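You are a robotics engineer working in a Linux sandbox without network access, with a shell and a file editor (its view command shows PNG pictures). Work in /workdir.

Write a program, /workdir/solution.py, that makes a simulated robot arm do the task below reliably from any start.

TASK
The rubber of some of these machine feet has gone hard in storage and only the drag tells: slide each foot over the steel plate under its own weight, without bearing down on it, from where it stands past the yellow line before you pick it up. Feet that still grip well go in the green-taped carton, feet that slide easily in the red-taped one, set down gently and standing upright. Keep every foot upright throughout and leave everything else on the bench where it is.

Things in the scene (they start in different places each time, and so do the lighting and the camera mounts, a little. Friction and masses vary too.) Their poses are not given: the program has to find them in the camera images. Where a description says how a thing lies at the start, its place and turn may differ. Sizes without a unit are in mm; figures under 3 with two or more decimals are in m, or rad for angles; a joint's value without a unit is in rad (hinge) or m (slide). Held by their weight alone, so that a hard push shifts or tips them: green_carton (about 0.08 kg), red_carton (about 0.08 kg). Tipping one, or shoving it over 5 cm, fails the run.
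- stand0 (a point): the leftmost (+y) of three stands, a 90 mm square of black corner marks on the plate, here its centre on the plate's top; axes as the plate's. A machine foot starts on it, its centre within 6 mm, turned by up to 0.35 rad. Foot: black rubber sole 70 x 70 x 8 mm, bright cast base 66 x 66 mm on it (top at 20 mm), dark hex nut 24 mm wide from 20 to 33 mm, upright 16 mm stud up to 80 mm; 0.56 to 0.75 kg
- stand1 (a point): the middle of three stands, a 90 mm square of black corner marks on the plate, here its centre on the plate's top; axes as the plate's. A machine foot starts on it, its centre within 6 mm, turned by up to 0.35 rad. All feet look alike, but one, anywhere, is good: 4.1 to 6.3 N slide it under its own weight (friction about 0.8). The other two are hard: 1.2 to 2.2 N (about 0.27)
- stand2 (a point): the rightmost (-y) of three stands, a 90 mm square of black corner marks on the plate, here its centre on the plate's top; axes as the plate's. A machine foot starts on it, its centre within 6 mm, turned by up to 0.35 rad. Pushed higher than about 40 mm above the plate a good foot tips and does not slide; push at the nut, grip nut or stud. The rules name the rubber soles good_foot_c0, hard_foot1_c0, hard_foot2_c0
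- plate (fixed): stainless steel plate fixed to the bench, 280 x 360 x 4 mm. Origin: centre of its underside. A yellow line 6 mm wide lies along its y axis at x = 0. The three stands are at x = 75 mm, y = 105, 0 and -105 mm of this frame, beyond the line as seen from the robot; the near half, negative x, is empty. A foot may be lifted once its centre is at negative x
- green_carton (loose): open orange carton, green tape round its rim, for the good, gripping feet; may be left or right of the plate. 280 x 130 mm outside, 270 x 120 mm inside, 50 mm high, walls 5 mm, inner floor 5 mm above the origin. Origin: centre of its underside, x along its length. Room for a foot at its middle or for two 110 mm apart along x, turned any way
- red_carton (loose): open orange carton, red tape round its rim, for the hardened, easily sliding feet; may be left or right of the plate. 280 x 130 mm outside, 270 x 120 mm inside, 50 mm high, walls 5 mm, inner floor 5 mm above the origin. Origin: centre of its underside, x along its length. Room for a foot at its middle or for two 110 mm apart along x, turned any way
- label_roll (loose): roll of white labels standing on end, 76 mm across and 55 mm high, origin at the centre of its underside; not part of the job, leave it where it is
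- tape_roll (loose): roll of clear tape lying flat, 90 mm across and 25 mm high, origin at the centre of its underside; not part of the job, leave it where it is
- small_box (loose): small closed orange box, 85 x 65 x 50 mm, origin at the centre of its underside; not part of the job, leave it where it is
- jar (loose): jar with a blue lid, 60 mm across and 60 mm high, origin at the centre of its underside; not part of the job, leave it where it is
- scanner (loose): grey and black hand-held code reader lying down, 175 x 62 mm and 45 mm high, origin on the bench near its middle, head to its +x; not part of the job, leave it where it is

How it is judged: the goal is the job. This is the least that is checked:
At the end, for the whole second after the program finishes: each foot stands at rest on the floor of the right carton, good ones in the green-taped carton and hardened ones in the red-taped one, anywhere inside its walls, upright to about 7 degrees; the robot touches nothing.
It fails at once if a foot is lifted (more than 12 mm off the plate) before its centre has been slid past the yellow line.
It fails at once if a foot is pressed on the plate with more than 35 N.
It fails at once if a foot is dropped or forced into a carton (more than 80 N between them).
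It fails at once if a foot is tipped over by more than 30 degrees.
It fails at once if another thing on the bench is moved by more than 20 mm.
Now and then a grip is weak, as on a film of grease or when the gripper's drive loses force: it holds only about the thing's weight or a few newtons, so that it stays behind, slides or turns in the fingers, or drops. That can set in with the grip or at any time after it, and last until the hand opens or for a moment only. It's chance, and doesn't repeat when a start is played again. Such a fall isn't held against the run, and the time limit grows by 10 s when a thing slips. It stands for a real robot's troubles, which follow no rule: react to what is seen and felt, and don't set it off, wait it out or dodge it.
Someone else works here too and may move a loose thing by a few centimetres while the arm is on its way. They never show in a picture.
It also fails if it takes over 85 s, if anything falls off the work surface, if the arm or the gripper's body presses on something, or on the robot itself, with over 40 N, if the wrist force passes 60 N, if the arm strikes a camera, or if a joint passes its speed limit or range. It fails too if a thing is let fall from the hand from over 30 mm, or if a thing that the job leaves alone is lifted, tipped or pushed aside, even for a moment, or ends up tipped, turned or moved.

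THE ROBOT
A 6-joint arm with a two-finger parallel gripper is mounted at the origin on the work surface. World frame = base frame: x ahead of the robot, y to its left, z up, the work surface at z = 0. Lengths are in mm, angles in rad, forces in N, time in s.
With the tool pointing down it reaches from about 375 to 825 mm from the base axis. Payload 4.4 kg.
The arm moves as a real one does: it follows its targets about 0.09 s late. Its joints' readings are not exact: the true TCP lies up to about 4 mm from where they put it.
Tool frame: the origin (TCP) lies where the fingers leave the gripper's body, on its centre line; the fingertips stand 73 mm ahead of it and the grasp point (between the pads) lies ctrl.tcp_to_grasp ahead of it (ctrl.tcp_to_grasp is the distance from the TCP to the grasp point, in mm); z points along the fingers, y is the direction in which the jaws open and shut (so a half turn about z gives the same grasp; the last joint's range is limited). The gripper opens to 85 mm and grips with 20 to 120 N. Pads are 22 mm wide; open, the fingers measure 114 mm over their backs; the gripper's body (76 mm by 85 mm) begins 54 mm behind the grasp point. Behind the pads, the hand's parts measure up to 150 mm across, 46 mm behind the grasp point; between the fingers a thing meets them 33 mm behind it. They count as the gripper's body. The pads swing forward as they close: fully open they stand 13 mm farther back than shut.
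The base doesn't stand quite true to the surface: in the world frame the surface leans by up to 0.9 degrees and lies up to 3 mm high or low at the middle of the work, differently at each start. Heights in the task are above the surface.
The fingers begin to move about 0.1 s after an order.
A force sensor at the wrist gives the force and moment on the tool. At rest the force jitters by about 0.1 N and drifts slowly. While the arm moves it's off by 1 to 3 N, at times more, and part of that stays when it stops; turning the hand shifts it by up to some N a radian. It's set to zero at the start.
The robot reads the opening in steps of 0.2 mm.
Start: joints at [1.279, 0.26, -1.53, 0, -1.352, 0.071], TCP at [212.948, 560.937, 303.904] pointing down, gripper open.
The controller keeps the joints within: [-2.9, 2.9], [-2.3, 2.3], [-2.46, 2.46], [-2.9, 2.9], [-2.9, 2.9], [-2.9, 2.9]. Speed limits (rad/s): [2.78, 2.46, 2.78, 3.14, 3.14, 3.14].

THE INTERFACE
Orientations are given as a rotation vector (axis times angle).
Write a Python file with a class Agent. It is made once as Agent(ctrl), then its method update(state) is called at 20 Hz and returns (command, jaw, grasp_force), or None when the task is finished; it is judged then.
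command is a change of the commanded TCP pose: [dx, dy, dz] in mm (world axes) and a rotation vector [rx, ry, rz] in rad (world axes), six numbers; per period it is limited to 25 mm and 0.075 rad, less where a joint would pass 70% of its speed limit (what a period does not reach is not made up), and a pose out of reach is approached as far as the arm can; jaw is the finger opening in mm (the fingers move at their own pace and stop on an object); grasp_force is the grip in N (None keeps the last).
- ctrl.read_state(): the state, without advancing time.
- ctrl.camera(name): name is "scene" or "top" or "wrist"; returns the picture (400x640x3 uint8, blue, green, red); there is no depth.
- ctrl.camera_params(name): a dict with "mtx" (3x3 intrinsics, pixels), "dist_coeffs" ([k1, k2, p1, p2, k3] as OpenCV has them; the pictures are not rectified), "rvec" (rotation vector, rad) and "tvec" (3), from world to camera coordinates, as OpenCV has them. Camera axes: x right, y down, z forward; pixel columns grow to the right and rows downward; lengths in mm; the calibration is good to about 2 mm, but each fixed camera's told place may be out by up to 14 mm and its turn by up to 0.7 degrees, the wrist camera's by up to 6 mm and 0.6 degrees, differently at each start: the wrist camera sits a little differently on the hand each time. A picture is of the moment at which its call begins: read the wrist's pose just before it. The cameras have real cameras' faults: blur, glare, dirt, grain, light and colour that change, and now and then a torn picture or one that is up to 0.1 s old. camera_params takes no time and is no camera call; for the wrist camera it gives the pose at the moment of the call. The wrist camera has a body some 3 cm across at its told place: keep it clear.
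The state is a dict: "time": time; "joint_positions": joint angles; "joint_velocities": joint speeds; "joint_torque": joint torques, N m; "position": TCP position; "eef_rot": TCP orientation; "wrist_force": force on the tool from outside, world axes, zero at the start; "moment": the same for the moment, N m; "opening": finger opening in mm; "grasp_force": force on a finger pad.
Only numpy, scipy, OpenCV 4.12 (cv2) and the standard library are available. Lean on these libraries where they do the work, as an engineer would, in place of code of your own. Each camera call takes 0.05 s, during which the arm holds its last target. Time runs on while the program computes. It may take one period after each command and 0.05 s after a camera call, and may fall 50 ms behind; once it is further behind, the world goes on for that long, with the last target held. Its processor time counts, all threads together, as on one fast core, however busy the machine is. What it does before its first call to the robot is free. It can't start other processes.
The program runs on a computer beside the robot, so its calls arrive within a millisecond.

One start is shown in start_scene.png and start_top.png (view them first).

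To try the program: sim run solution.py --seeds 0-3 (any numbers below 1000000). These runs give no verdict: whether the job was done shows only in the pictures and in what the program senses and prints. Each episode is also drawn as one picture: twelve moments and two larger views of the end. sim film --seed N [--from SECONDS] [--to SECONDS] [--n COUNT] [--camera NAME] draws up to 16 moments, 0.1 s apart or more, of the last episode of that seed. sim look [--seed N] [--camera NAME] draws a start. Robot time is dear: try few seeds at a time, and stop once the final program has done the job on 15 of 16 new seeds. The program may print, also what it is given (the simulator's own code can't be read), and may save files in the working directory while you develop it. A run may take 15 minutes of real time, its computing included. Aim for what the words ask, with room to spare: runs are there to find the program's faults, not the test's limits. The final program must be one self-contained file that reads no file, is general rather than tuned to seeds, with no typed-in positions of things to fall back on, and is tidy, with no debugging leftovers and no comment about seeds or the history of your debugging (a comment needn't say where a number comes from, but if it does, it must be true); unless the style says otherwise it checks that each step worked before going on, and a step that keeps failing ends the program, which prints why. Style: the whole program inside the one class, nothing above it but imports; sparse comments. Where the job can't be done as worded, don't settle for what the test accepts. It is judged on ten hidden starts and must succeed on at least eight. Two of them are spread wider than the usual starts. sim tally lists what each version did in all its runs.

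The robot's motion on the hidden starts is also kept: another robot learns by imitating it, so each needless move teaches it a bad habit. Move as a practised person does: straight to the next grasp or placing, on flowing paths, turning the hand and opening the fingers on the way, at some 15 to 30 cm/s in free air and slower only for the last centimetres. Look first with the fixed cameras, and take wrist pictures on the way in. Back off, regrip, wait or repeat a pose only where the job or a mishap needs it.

View /workdir/start_scene.png

View /workdir/start_top.png

```bash
cd /workdir; ls -la; sim --help; sim run --help; sim look --help; sim film --help; nproc; python3 -V
```

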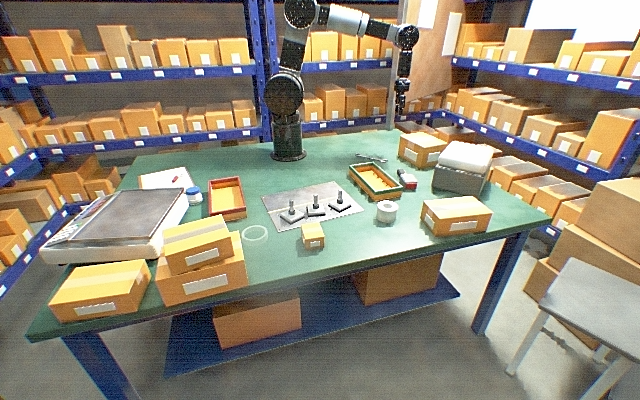

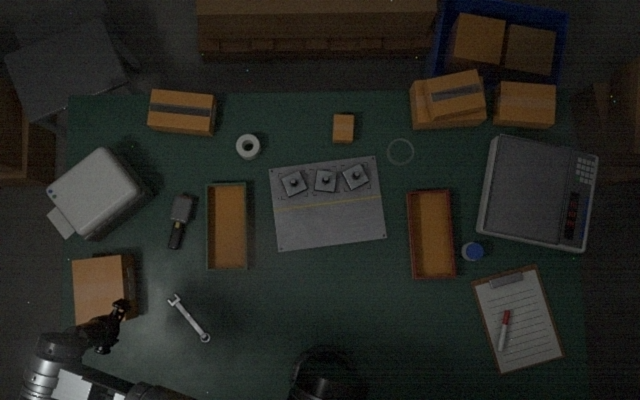

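```text
total 864
drwxr-xr-x  3 agent agent   4096 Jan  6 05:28 .
drwxr-xr-x 23 root  root    4096 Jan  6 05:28 ..
drwxr-xr-x  2 agent agent   4096 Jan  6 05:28 pics
-rw-r--r--  1 agent agent 521442 Jan  1  1970 start_scene.png
-rw-r--r--  1 agent agent 346150 Jan  1  1970 start_top.png
usage: sim [-h] {run,look,film,tally} ...

positional arguments:
  {run,look,film,tally}

options:
  -h, --help            show this help message and exit
usage: sim run [-h] [--seeds SEEDS] [--film] program

positional arguments:
  program

options:
  -h, --help     show this help message and exit
  --seeds SEEDS
  --film
usage: sim look [-h] [--seed SEED] [--camera CAMERA]

options:
  -h, --help       show this help message and exit
  --seed SEED
  --camera CAMERA
usage: sim film [-h] [--seed SEED] [--from START] [--to STOP] [--n N]
                [--camera CAMERA]

options:
  -h, --help       show this help message and exit
  --seed SEED
  --from START
  --to STOP
  --n N
  --camera CAMERA
4
Python 3.13.15
```

```bash
cd /workdir; mkdir -p d; cat > probe.py <<'E'
import numpy as np, cv2, pickle, time, os
class Agent:
    def __init__(s, ctrl):
        s.c=ctrl
        st=ctrl.read_state(); print(st, ctrl.tcp_to_grasp, [a for a in dir(ctrl) if a[0]!='_'])
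        D={'st':st}
        for n in ['top','scene','wrist']:
            D[n]=[ctrl.camera(n) for i in range(3)]; D[n+'p']=ctrl.camera_params(n); print(n,D[n+'p'])
        k=len([f for f in os.listdir('d') if f.startswith('p')])
        pickle.dump(D,open('d/p%d_%d.pkl'%(k,os.getpid()),'wb'))
    def update(s,st): return None
E
sim run probe.py --seeds 0-1; ls d pics; sim look --seed 2 --camera top
```

```text
seed 0: ran (1.75 s)
  peaks (forces smoothed over 0.04 s; joint_speed as a share of its limit): {'wrist_N': 0.06, 'joint_speed': 0.0}
  printed:
    {'time': 0.0, 'joint_positions': array([ 1.27919787e+00,  2.60511340e-01, -1.53044232e+00,  7.92527496e-05,
           -1.35169899e+00,  7.12941051e-02]), 'joint_velocities': array([ 0.00185225, -0.00102275, -0.00378818, -0.00085013, -0.00244999,
           -0.00017478]), 'joint_torque': array([ 1.27949892e-02, -7.33685734e+01,  4.65643225e+01, -1.37496429e+00,
           -2.85403432e-02,  1.65065777e-02]), 'position': array([212.85852305, 560.71189347, 303.32125232]), 'eef_rot': array([ 2.58526824e+00,  1.78387429e+00, -1.37537652e-03]), 'wrist_force': array([0., 0., 0.]), 'moment': array([-2.89823793e-05, -4.07791336e-04,  2.46677220e-04]), 'grasp_force': 0.0, 'opening': 85.405} 53.900000000000006 ['MotionError', 'camera', 'camera_params', 'read_state', 'tcp_to_grasp']
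    top {'mtx': array([[537.22,   0.  , 319.5 ],
           [  0.  , 537.22, 199.5 ],
           [  0.  ,   0.  ,   1.  ]]), 'dist_coeffs': array([0., 0., 0., 0., 0.]), 'rvec': array([ 2.13525909, -2.16443484,  0.13352007]), 'tvec': array([-9.23616496e-03,  5.96952135e+02,  1.70006525e+03])}
    scene {'mtx': array([[290.55555556,   0.        , 319.77777778],
           [  0.        , 290.55555556, 199.77777778],
           [  0.        ,   0.        ,   1.        ]]), 'dist_coeffs': array([0., 0., 0., 0., 0.]), 'rvec': array([ 1.76212617,  1.33129543, -0.7289042 ]), 'tvec': array([-172.26292797, -251.86293357, 1679.34315981])}
    wrist {'mtx': array([[450.69,   0.  , 319.88],
           [  0.  , 450.69, 201.25],
           [  0.  ,   0.  ,   1.  ]]), 'dist_coeffs': array([0.1409, 0.    , 0.    , 0.    , 0.    ]), 'rvec': array([-2.79829998,  0.51405177,  0.07840518]), 'tvec': array([ 15.04770058, 533.86835989, 555.43804019])}
seed 1: ran (1.75 s)
  peaks (forces smoothed over 0.04 s; joint_speed as a share of its limit): {'wrist_N': 0.03, 'joint_speed': 0.0}
  printed:
    {'time': 0.0, 'joint_positions': array([ 1.27920804e+00,  2.60506843e-01, -1.53044851e+00,  7.84448173e-05,
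           -1.35170051e+00,  7.13014289e-02]), 'joint_velocities': array([-0.00074503,  0.00061497, -0.00275879, -0.00010641,  0.00370369,
            0.00287483]), 'joint_torque': array([-7.16793549e-01, -7.23915546e+01,  4.67655979e+01, -1.40164941e+00,
            5.50642837e-02,  3.83258948e-02]), 'position': array([212.8522529 , 560.71135244, 303.320887  ]), 'eef_rot': array([ 2.58526338e+00,  1.78387669e+00, -1.37854020e-03]), 'wrist_force': array([0., 0., 0.]), 'moment': array([0.00472653, 0.00315084, 0.00178101]), 'grasp_force': 0.0, 'opening': 85.405} 53.900000000000006 ['MotionError', 'camera', 'camera_params', 'read_state', 'tcp_to_grasp']
    top {'mtx': array([[537.22,   0.  , 319.5 ],
           [  0.  , 537.22, 199.5 ],
           [  0.  ,   0.  ,   1.  ]]), 'dist_coeffs': array([0., 0., 0., 0., 0.]), 'rvec': array([ 2.13066393, -2.17466519,  0.12691253]), 'tvec': array([  33.80851827,  582.58830369, 1718.79915524])}
    scene {'mtx': array([[290.55555556,   0.        , 319.77777778],
           [  0.        , 290.55555556, 199.77777778],
           [  0.        ,   0.        ,   1.        ]]), 'dist_coeffs': array([0., 0., 0., 0., 0.]), 'rvec': array([ 1.7544174 ,  1.28970776, -0.74265668]), 'tvec': array([-190.51836507, -255.57875182, 1669.86991026])}
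    wrist {'mtx': array([[450.69,   0.  , 319.88],
           [  0.  , 450.69, 201.25],
           [  0.  ,   0.  ,   1.  ]]), 'dist_coeffs': array([0.1409, 0.    , 0.    , 0.    , 0.    ]), 'rvec': array([-2.79830406,  0.51404206,  0.07840605]), 'tvec': array([ 15.05339697, 533.86795948, 555.43795203])}
2 run
d:
p0_861.pkl
p1_862.pkl

pics:
picture: /workdir/pics/look_1.png
```

```bash
cd /workdir; for s in 3 4 5 6 7 8 9 10; do sim look --seed $s --camera top; done; ls pics; cat > v.py <<'E'
import pickle,cv2,numpy as np,glob
from scipy.spatial.transform import Rotation as R
np.set_printoptions(precision=3,suppress=True)
rows=[]
for f in sorted(glob.glob('d/p*')):
    D=pickle.load(open(f,'rb'))
    rows.append(np.hstack([D[n][0] for n in ['top','scene','wrist']]))
    for n in ['top','scene','wrist']:
        p=D[n+'p'];Rc=R.from_rotvec(p['rvec']).as_matrix();C=-Rc.T@p['tvec'];print(n,C,Rc[2])
    Rt=R.from_rotvec(D['st']['eef_rot']).as_matrix()
    print(Rt);print(Rt.T@(C-D['st']['position']));print(Rt.T@Rc.T)
cv2.imwrite('a.png',np.vstack(rows))
E
python3 v.py; python3 -c "
import cv2,numpy as np
I=[cv2.imread(f'pics/look_{i}.png') for i in range(1,10)];print(I[0].shape)
cv2.imwrite('b.png',np.vstack([np.hstack(I[i:i+3]) for i in (0,3,6)]))"
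```

View /workdir/a.png

View /workdir/b.png

```text
picture: /workdir/pics/look_2.png
picture: /workdir/pics/look_3.png
picture: /workdir/pics/look_4.png
picture: /workdir/pics/look_5.png
picture: /workdir/pics/look_6.png
picture: /workdir/pics/look_7.png
picture: /workdir/pics/look_8.png
picture: /workdir/pics/look_9.png
look_1.png
look_2.png
look_3.png
look_4.png
look_5.png
look_6.png
look_7.png
look_8.png
look_9.png
top [ 368.731  -19.535 1763.584] [ 0.131  0.007 -0.991]
scene [1547.449 -287.298  660.428] [-0.817  0.25  -0.52 ]
wrist [225.784 635.586 372.566] [-0.106 -0.276 -0.955]
[[ 0.355  0.935 -0.   ]
 [ 0.935 -0.355 -0.001]
 [-0.001 -0.    -1.   ]]
[ 74.513 -14.489 -69.324]
[[-0.001 -0.956 -0.295]
 [ 1.    -0.    -0.001]
 [ 0.    -0.295  0.956]]
top [ 362.951   10.243 1778.478] [ 0.125  0.007 -0.992]
scene [1561.073 -300.351  602.43 ] [-0.828  0.267 -0.493]
wrist [225.775 635.588 372.568] [-0.106 -0.276 -0.955]
[[ 0.355  0.935 -0.   ]
 [ 0.935 -0.355 -0.001]
 [-0.001 -0.    -1.   ]]
[ 74.515 -14.492 -69.327]
[[-0.001 -0.956 -0.295]
 [ 1.    -0.    -0.001]
 [ 0.    -0.295  0.956]]
(400, 640, 3)
```

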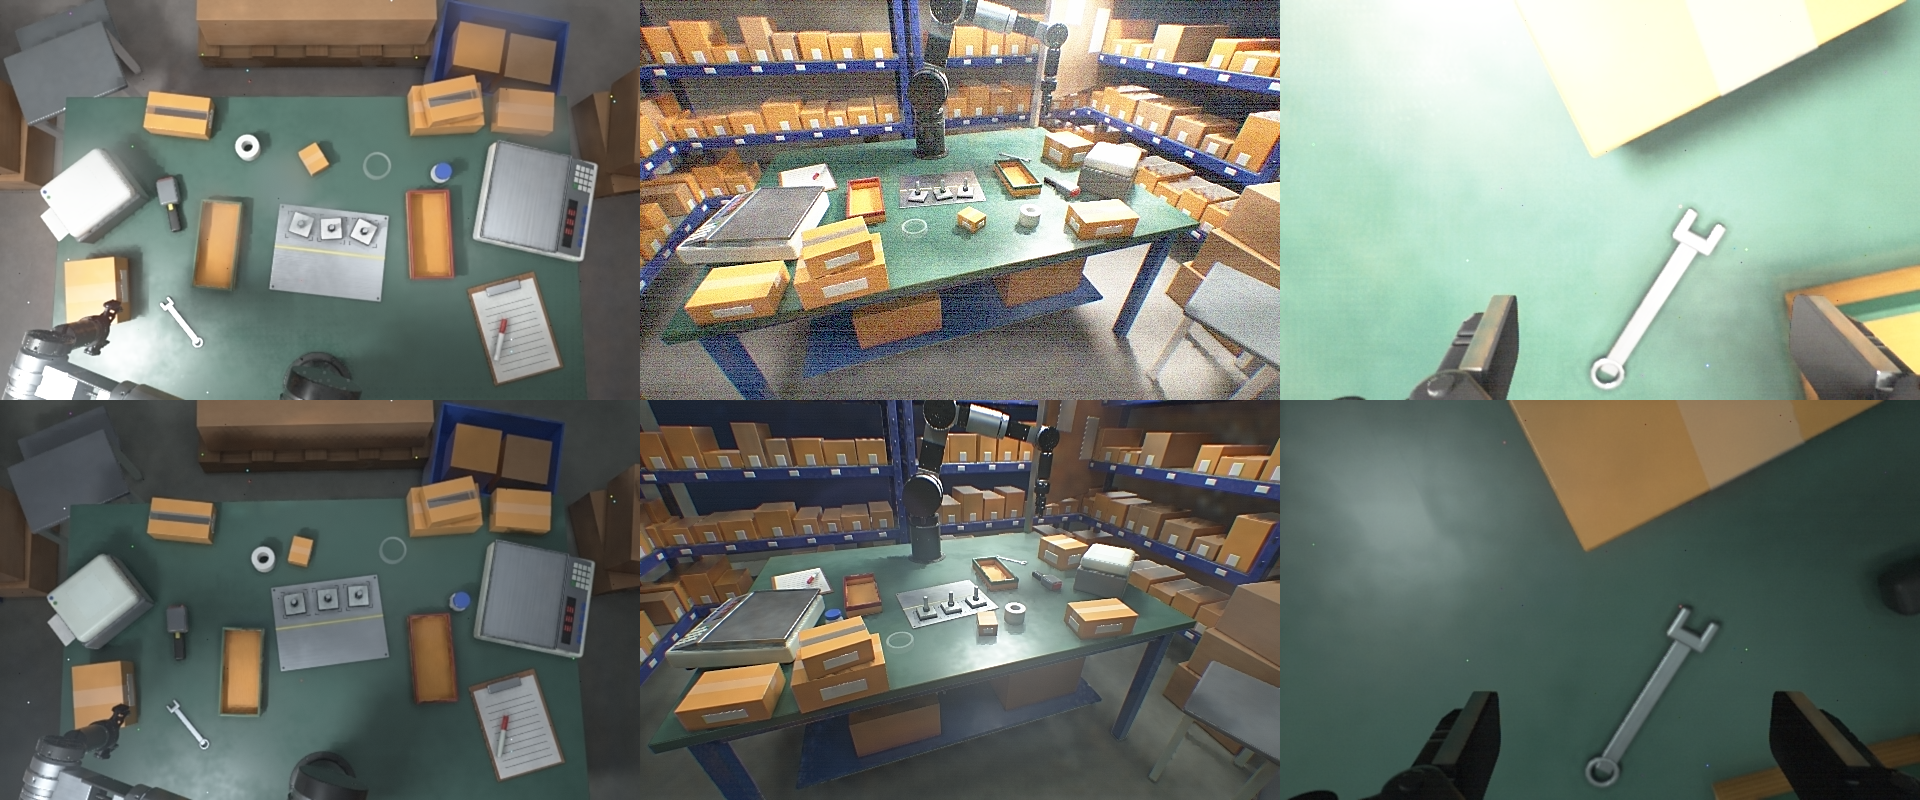

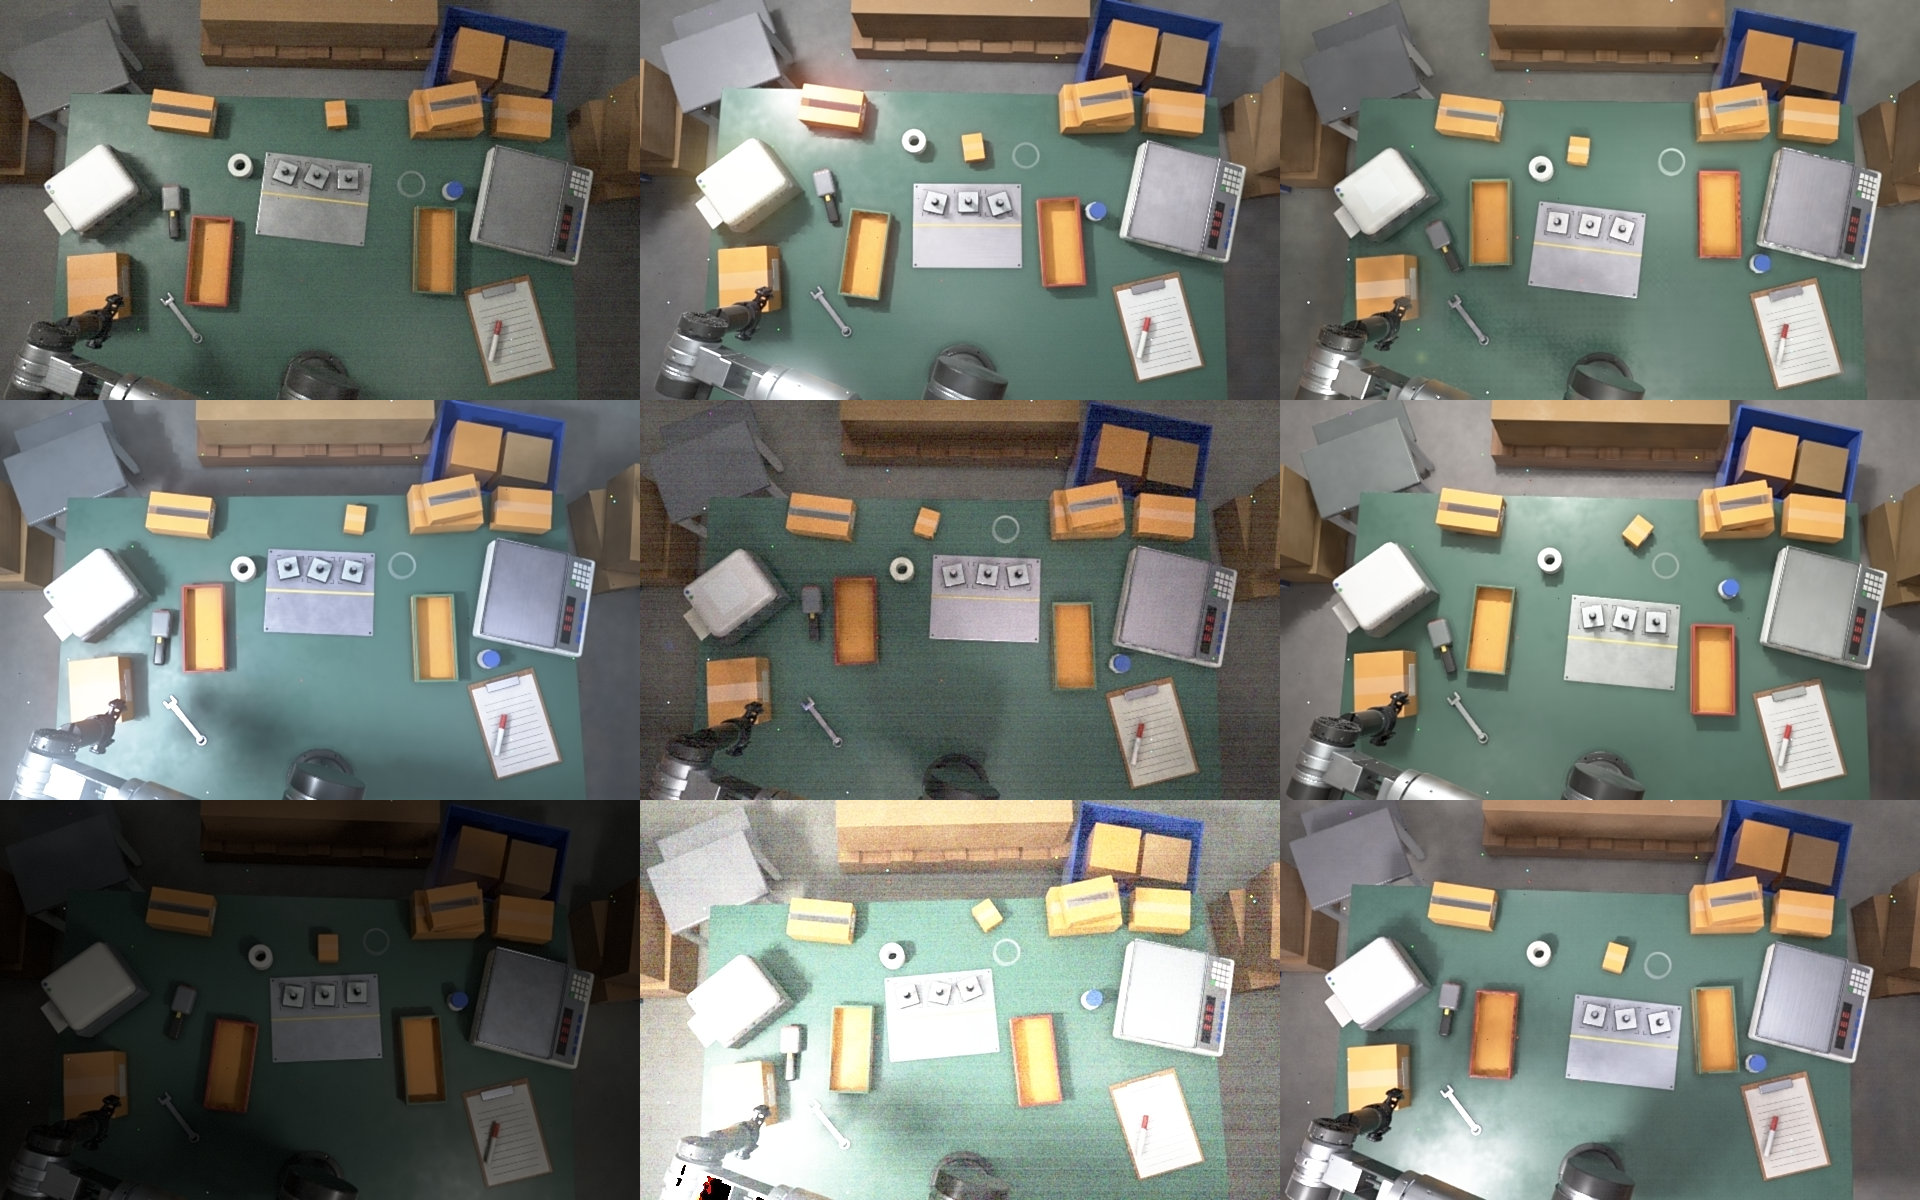

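```bash
cd /workdir; for s in $(seq 11 41); do sim look --seed $s --camera top >/dev/null; done; mkdir -p tops; cp pics/look_*.png tops/; cp start_top.png tops/look_0.png; ls tops | wc -l
cat > top.py <<'E'
import numpy as np, cv2, time, glob, pickle
class T:
    def project(s,cam,P):
        Q=P@cam[0].T+cam[1]; u=Q[...,:2]/Q[...,2:]
        return u*(1+cam[3]*(u*u).sum(-1,keepdims=True))*cam[2][[0,1],[0,1]]+cam[2][:2,2]
    def bird(s,img,cam,o,n,res,z):
        g=np.stack(np.meshgrid(o[0]+res*np.arange(n[0]),o[1]+res*np.arange(n[1]),[z],indexing='ij'),-1)[:,:,0]
        return cv2.remap(img,s.project(cam,g).astype(np.float32),None,cv2.INTER_LINEAR,borderMode=cv2.BORDER_REPLICATE)
    def match(s,maps,size,yaws,res,ring=20):
        h=(np.array(size)/2+ring)
        best=None
        m=int(np.hypot(*h)/res)
        X,Y=np.mgrid[-m:m+1,-m:m+1]*res
        out=[]
        for a in yaws:
            u=X*np.cos(a)+Y*np.sin(a); v=Y*np.cos(a)-X*np.sin(a)
            d=np.maximum(abs(u)-size[0]/2,abs(v)-size[1]/2)
            inner=((d<0)&(d>-2*ring)).astype(np.float32); outer=((d>0)&(d<ring)).astype(np.float32)
            out.append(cv2.filter2D(maps,-1,inner/inner.sum()-outer/outer.sum()))
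        return np.array(out)
    def find(s,img,cam):
        o=(150,-750);n=(150,250);res=6
        f=cv2.GaussianBlur(img,(0,0),1).astype(np.float32)+4
        b,g,r=cv2.split(s.bird(f,cam,o,n,res,40))
        X,Y=np.meshgrid(o[0]+res*np.arange(n[0]),o[1]+res*np.arange(n[1]),indexing='ij')
        reach=(np.hypot(X,Y)<850)&(np.hypot(X,Y)>330)&(X>250)
        yaws=np.arange(-.6,.61,.075)
        w=(r-b)/(r+b); lo,hi=np.percentile(w[reach],[50,96]); w=np.clip((w-lo)/(hi-lo)*2-.5,0,1).astype(np.float32)
        S=s.match(w,(274,124),yaws,res)*reach
        res_=[]
        for i in range(3):
            k,a,c=np.unravel_index(S.argmax(),S.shape);res_.append((X[a,c],Y[a,c],yaws[k],S.max()))
            S[:,np.hypot(X-X[a,c],Y-Y[a,c])<200]=0
        b,g,r=cv2.split(s.bird(f,cam,o,n,res,4))
        p=np.log(np.minimum(r,b))
        S=s.match(p,(280,360),yaws,res)*reach
        for i in range(2):
            k,a,c=np.unravel_index(S.argmax(),S.shape);res_.append((X[a,c],Y[a,c],yaws[k],S.max()))
            S[:,np.hypot(X-X[a,c],Y-Y[a,c])<200]=0
        return res_
if __name__=='__main__':
    D=pickle.load(open(glob.glob('d/p0*')[0],'rb'));p=D['topp']
    cam=(cv2.Rodrigues(p['rvec'])[0],p['tvec'],p['mtx'],0)
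    cv2.setNumThreads(1)
    for i in range(41):
        img=cv2.imread(f'tops/look_{i}.png');t=time.time();r=T().find(img,cam)
        print(i,' | '.join('%4d %4d %5.2f %.2f'%x for x in r),'%.3f'%(time.time()-t))
E
python3 top.py
```

```text
41
0  516  294 -0.00 0.83 |  480 -366 -0.00 0.66 |  318  696 -0.45 0.34 |  588  -30  0.15 0.58 |  354  666 -0.15 0.29 0.098
1  432 -378 -0.08 0.82 |  402  348 -0.08 0.65 |  324  708 -0.45 0.38 |  606   12 -0.15 0.51 |  354  606 -0.15 0.28 0.073
2  426  300 -0.15 0.79 |  456 -330 -0.00 0.67 |  360  684 -0.60 0.35 |  516  -30 -0.00 0.56 |  588 -612 -0.23 0.22 0.073
3  528  348 -0.00 0.87 |  546 -390 -0.00 0.68 |  324  690 -0.60 0.39 |  438   36 -0.15 0.54 |  588  612 -0.45 0.18 0.075
4  468 -372 -0.00 0.84 |  510  366 -0.00 0.72 |  786  -90 -0.15 0.18 |  630   -6 -0.08 0.42 |  384  606  0.07 0.17 0.074
5  444 -366 -0.00 0.87 |  534  330 -0.00 0.70 |  312  708 -0.45 0.42 |  606  -90 -0.08 0.61 |  558 -636 -0.23 0.19 0.075
6  504  348 -0.08 0.85 |  372 -366 -0.00 0.61 |  348  696 -0.60 0.39 |  462  -78 -0.08 0.50 |  558 -636 -0.23 0.23 0.075
7  402 -330 -0.00 0.79 |  390  282 -0.15 0.59 |  360  702 -0.45 0.40 |  540  -24 -0.00 0.65 |  342 -582 -0.00 0.26 0.076
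8  444  342 -0.00 0.70 |  402 -246  0.07 0.66 |  300  558  0.15 0.19 |  552   54  0.07 0.29 |  408  594 -0.00 0.14 0.075
9  498 -378 -0.00 0.84 |  492  336 -0.08 0.71 |  354  708 -0.45 0.31 |  462  -84 -0.15 0.50 |  252  468 -0.38 0.17 0.073
10  396  222 -0.08 0.87 |  540 -366 -0.00 0.63 |  318  684 -0.60 0.36 |  576  -78 -0.15 0.25 |  588  612 -0.38 0.08 0.074
11  594  390 -0.00 0.85 |  582 -402 -0.15 0.60 |  336  702 -0.60 0.41 |  486  102 -0.08 0.60 |  660 -534 -0.08 0.24 0.075
12  534 -246  0.07 0.86 |  540  360  0.07 0.78 |  312  696 -0.60 0.28 |  528   48 -0.08 0.60 |  354  672  0.07 0.23 0.072
13  480 -306 -0.00 0.82 |  444  294 -0.15 0.75 |  366  702 -0.60 0.41 |  630  -24  0.07 0.50 |  642 -546  0.07 0.22 0.072
14  558 -360  0.07 0.81 |  414  294 -0.00 0.69 |  348  690 -0.60 0.41 |  606  -24 -0.15 0.68 |  594 -228 -0.00 0.24 0.074
15  372 -348  0.07 0.82 |  396  330 -0.08 0.71 |  294  678 -0.60 0.41 |  534  -66 -0.00 0.55 |  564  624 -0.45 0.20 0.077
16  438 -306 -0.08 0.85 |  456  324  0.07 0.64 |  306  636 -0.00 0.25 |  486  -30 -0.08 0.45 |  402  666  0.22 0.34 0.080
17  522 -414 -0.15 0.84 |  546  348 -0.00 0.61 |  360  696 -0.60 0.37 |  480  -42 -0.15 0.37 |  468  654 -0.00 0.12 0.079
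18  450 -312 -0.08 0.82 |  564  342 -0.00 0.69 |  330  702 -0.60 0.41 |  492   30 -0.15 0.54 |  474 -174 -0.08 0.22 0.079
19  396 -318 -0.00 0.80 |  546  348 -0.00 0.62 |  342  702 -0.60 0.40 |  462   24 -0.00 0.59 |  462 -180 -0.00 0.23 0.079
20  414  282 -0.00 0.92 |  474 -366 -0.00 0.65 |  300  708 -0.45 0.42 |  528  -30 -0.08 0.56 |  576 -624 -0.15 0.22 0.078
21  396 -306 -0.08 0.81 |  522  384 -0.00 0.56 |  306  690 -0.45 0.45 |  582   72 -0.00 0.55 |  504  264 -0.00 0.21 0.077
22  504  390 -0.15 0.85 |  420 -252  0.07 0.69 |  354  696 -0.60 0.40 |  486   72 -0.15 0.57 |  654 -540 -0.08 0.21 0.078
23  558 -306 -0.00 0.88 |  402  318 -0.15 0.68 |  312  696 -0.45 0.37 |  504   30 -0.00 0.66 |  360  570 -0.08 0.28 0.074
24  462 -252 -0.00 0.84 |  594  342 -0.00 0.73 |  318  684 -0.60 0.43 |  552   54 -0.00 0.53 |  252 -696  0.22 0.22 0.072
25  558  282  0.07 0.88 |  516 -390 -0.08 0.75 |  336  690 -0.45 0.41 |  534  -24 -0.00 0.53 |  534 -252 -0.00 0.18 0.072
26  456 -240 -0.00 0.91 |  570  342 -0.00 0.64 |  360  690 -0.60 0.40 |  534   36 -0.08 0.61 |  588 -612 -0.23 0.18 0.075
27  318 -306 -0.08 0.85 |  432  312 -0.00 0.70 |  312  684 -0.60 0.42 |  480  -42 -0.15 0.64 |  630 -564 -0.08 0.18 0.076
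28  414 -360 -0.00 0.88 |  540  390 -0.00 0.56 |  300  678 -0.45 0.41 |  600   66 -0.08 0.57 |  630  264 -0.15 0.26 0.076
29  444  276 -0.08 0.87 |  474 -378 -0.00 0.68 |  294  702 -0.60 0.42 |  516  -72  0.07 0.61 |  576 -624 -0.08 0.26 0.075
30  552 -360 -0.00 0.85 |  534  402  0.07 0.61 |  738  414 -0.08 0.25 |  462  -30 -0.00 0.54 |  474  174 -0.08 0.18 0.075
31  546  378 -0.00 0.70 |  438 -330  0.07 0.67 |  324  702 -0.60 0.25 |  480   78 -0.00 0.51 |  252 -696  0.15 0.24 0.072
32  408 -354 -0.15 0.88 |  486  330 -0.00 0.58 |  342  702 -0.45 0.43 |  492  -84 -0.08 0.53 |  444  702  0.60 0.17 0.072
33  480 -360 -0.15 0.82 |  570  300 -0.08 0.64 |  336  696 -0.60 0.41 |  438  -12 -0.00 0.46 |  564 -630 -0.23 0.31 0.074
34  546 -330  0.07 0.89 |  390  222  0.07 0.68 |  306  702 -0.60 0.42 |  564  -42  0.07 0.48 |  570  630 -0.45 0.14 0.077
35  546  402  0.07 0.87 |  462 -336 -0.00 0.62 |  360  708 -0.38 0.40 |  432  -30 -0.00 0.47 |  570 -630 -0.30 0.22 0.076
36  360  294 -0.00 0.64 |  546 -342  0.07 0.63 |  270  606 -0.45 0.30 |  504  -60  0.07 0.34 |  354  540 -0.00 0.19 0.077
37  522  366 -0.00 0.86 |  498 -318 -0.15 0.69 |  354  684 -0.60 0.40 |  546   78 -0.00 0.59 |  600 -600 -0.30 0.30 0.078
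38  570 -312  0.07 0.77 |  492  384 -0.00 0.64 |  330  702 -0.60 0.40 |  528   60 -0.08 0.53 |  534 -180  0.07 0.24 0.078
39  540 -402 -0.08 0.84 |  468  312 -0.00 0.74 |  750 -396  0.15 0.21 |  486 -114 -0.08 0.51 |  354  684  0.22 0.25 0.072
40  420 -342 -0.00 0.85 |  564  366 -0.00 0.71 |  348  702 -0.60 0.42 |  552   54  0.07 0.34 |  594 -606 -0.23 0.15 0.071
```

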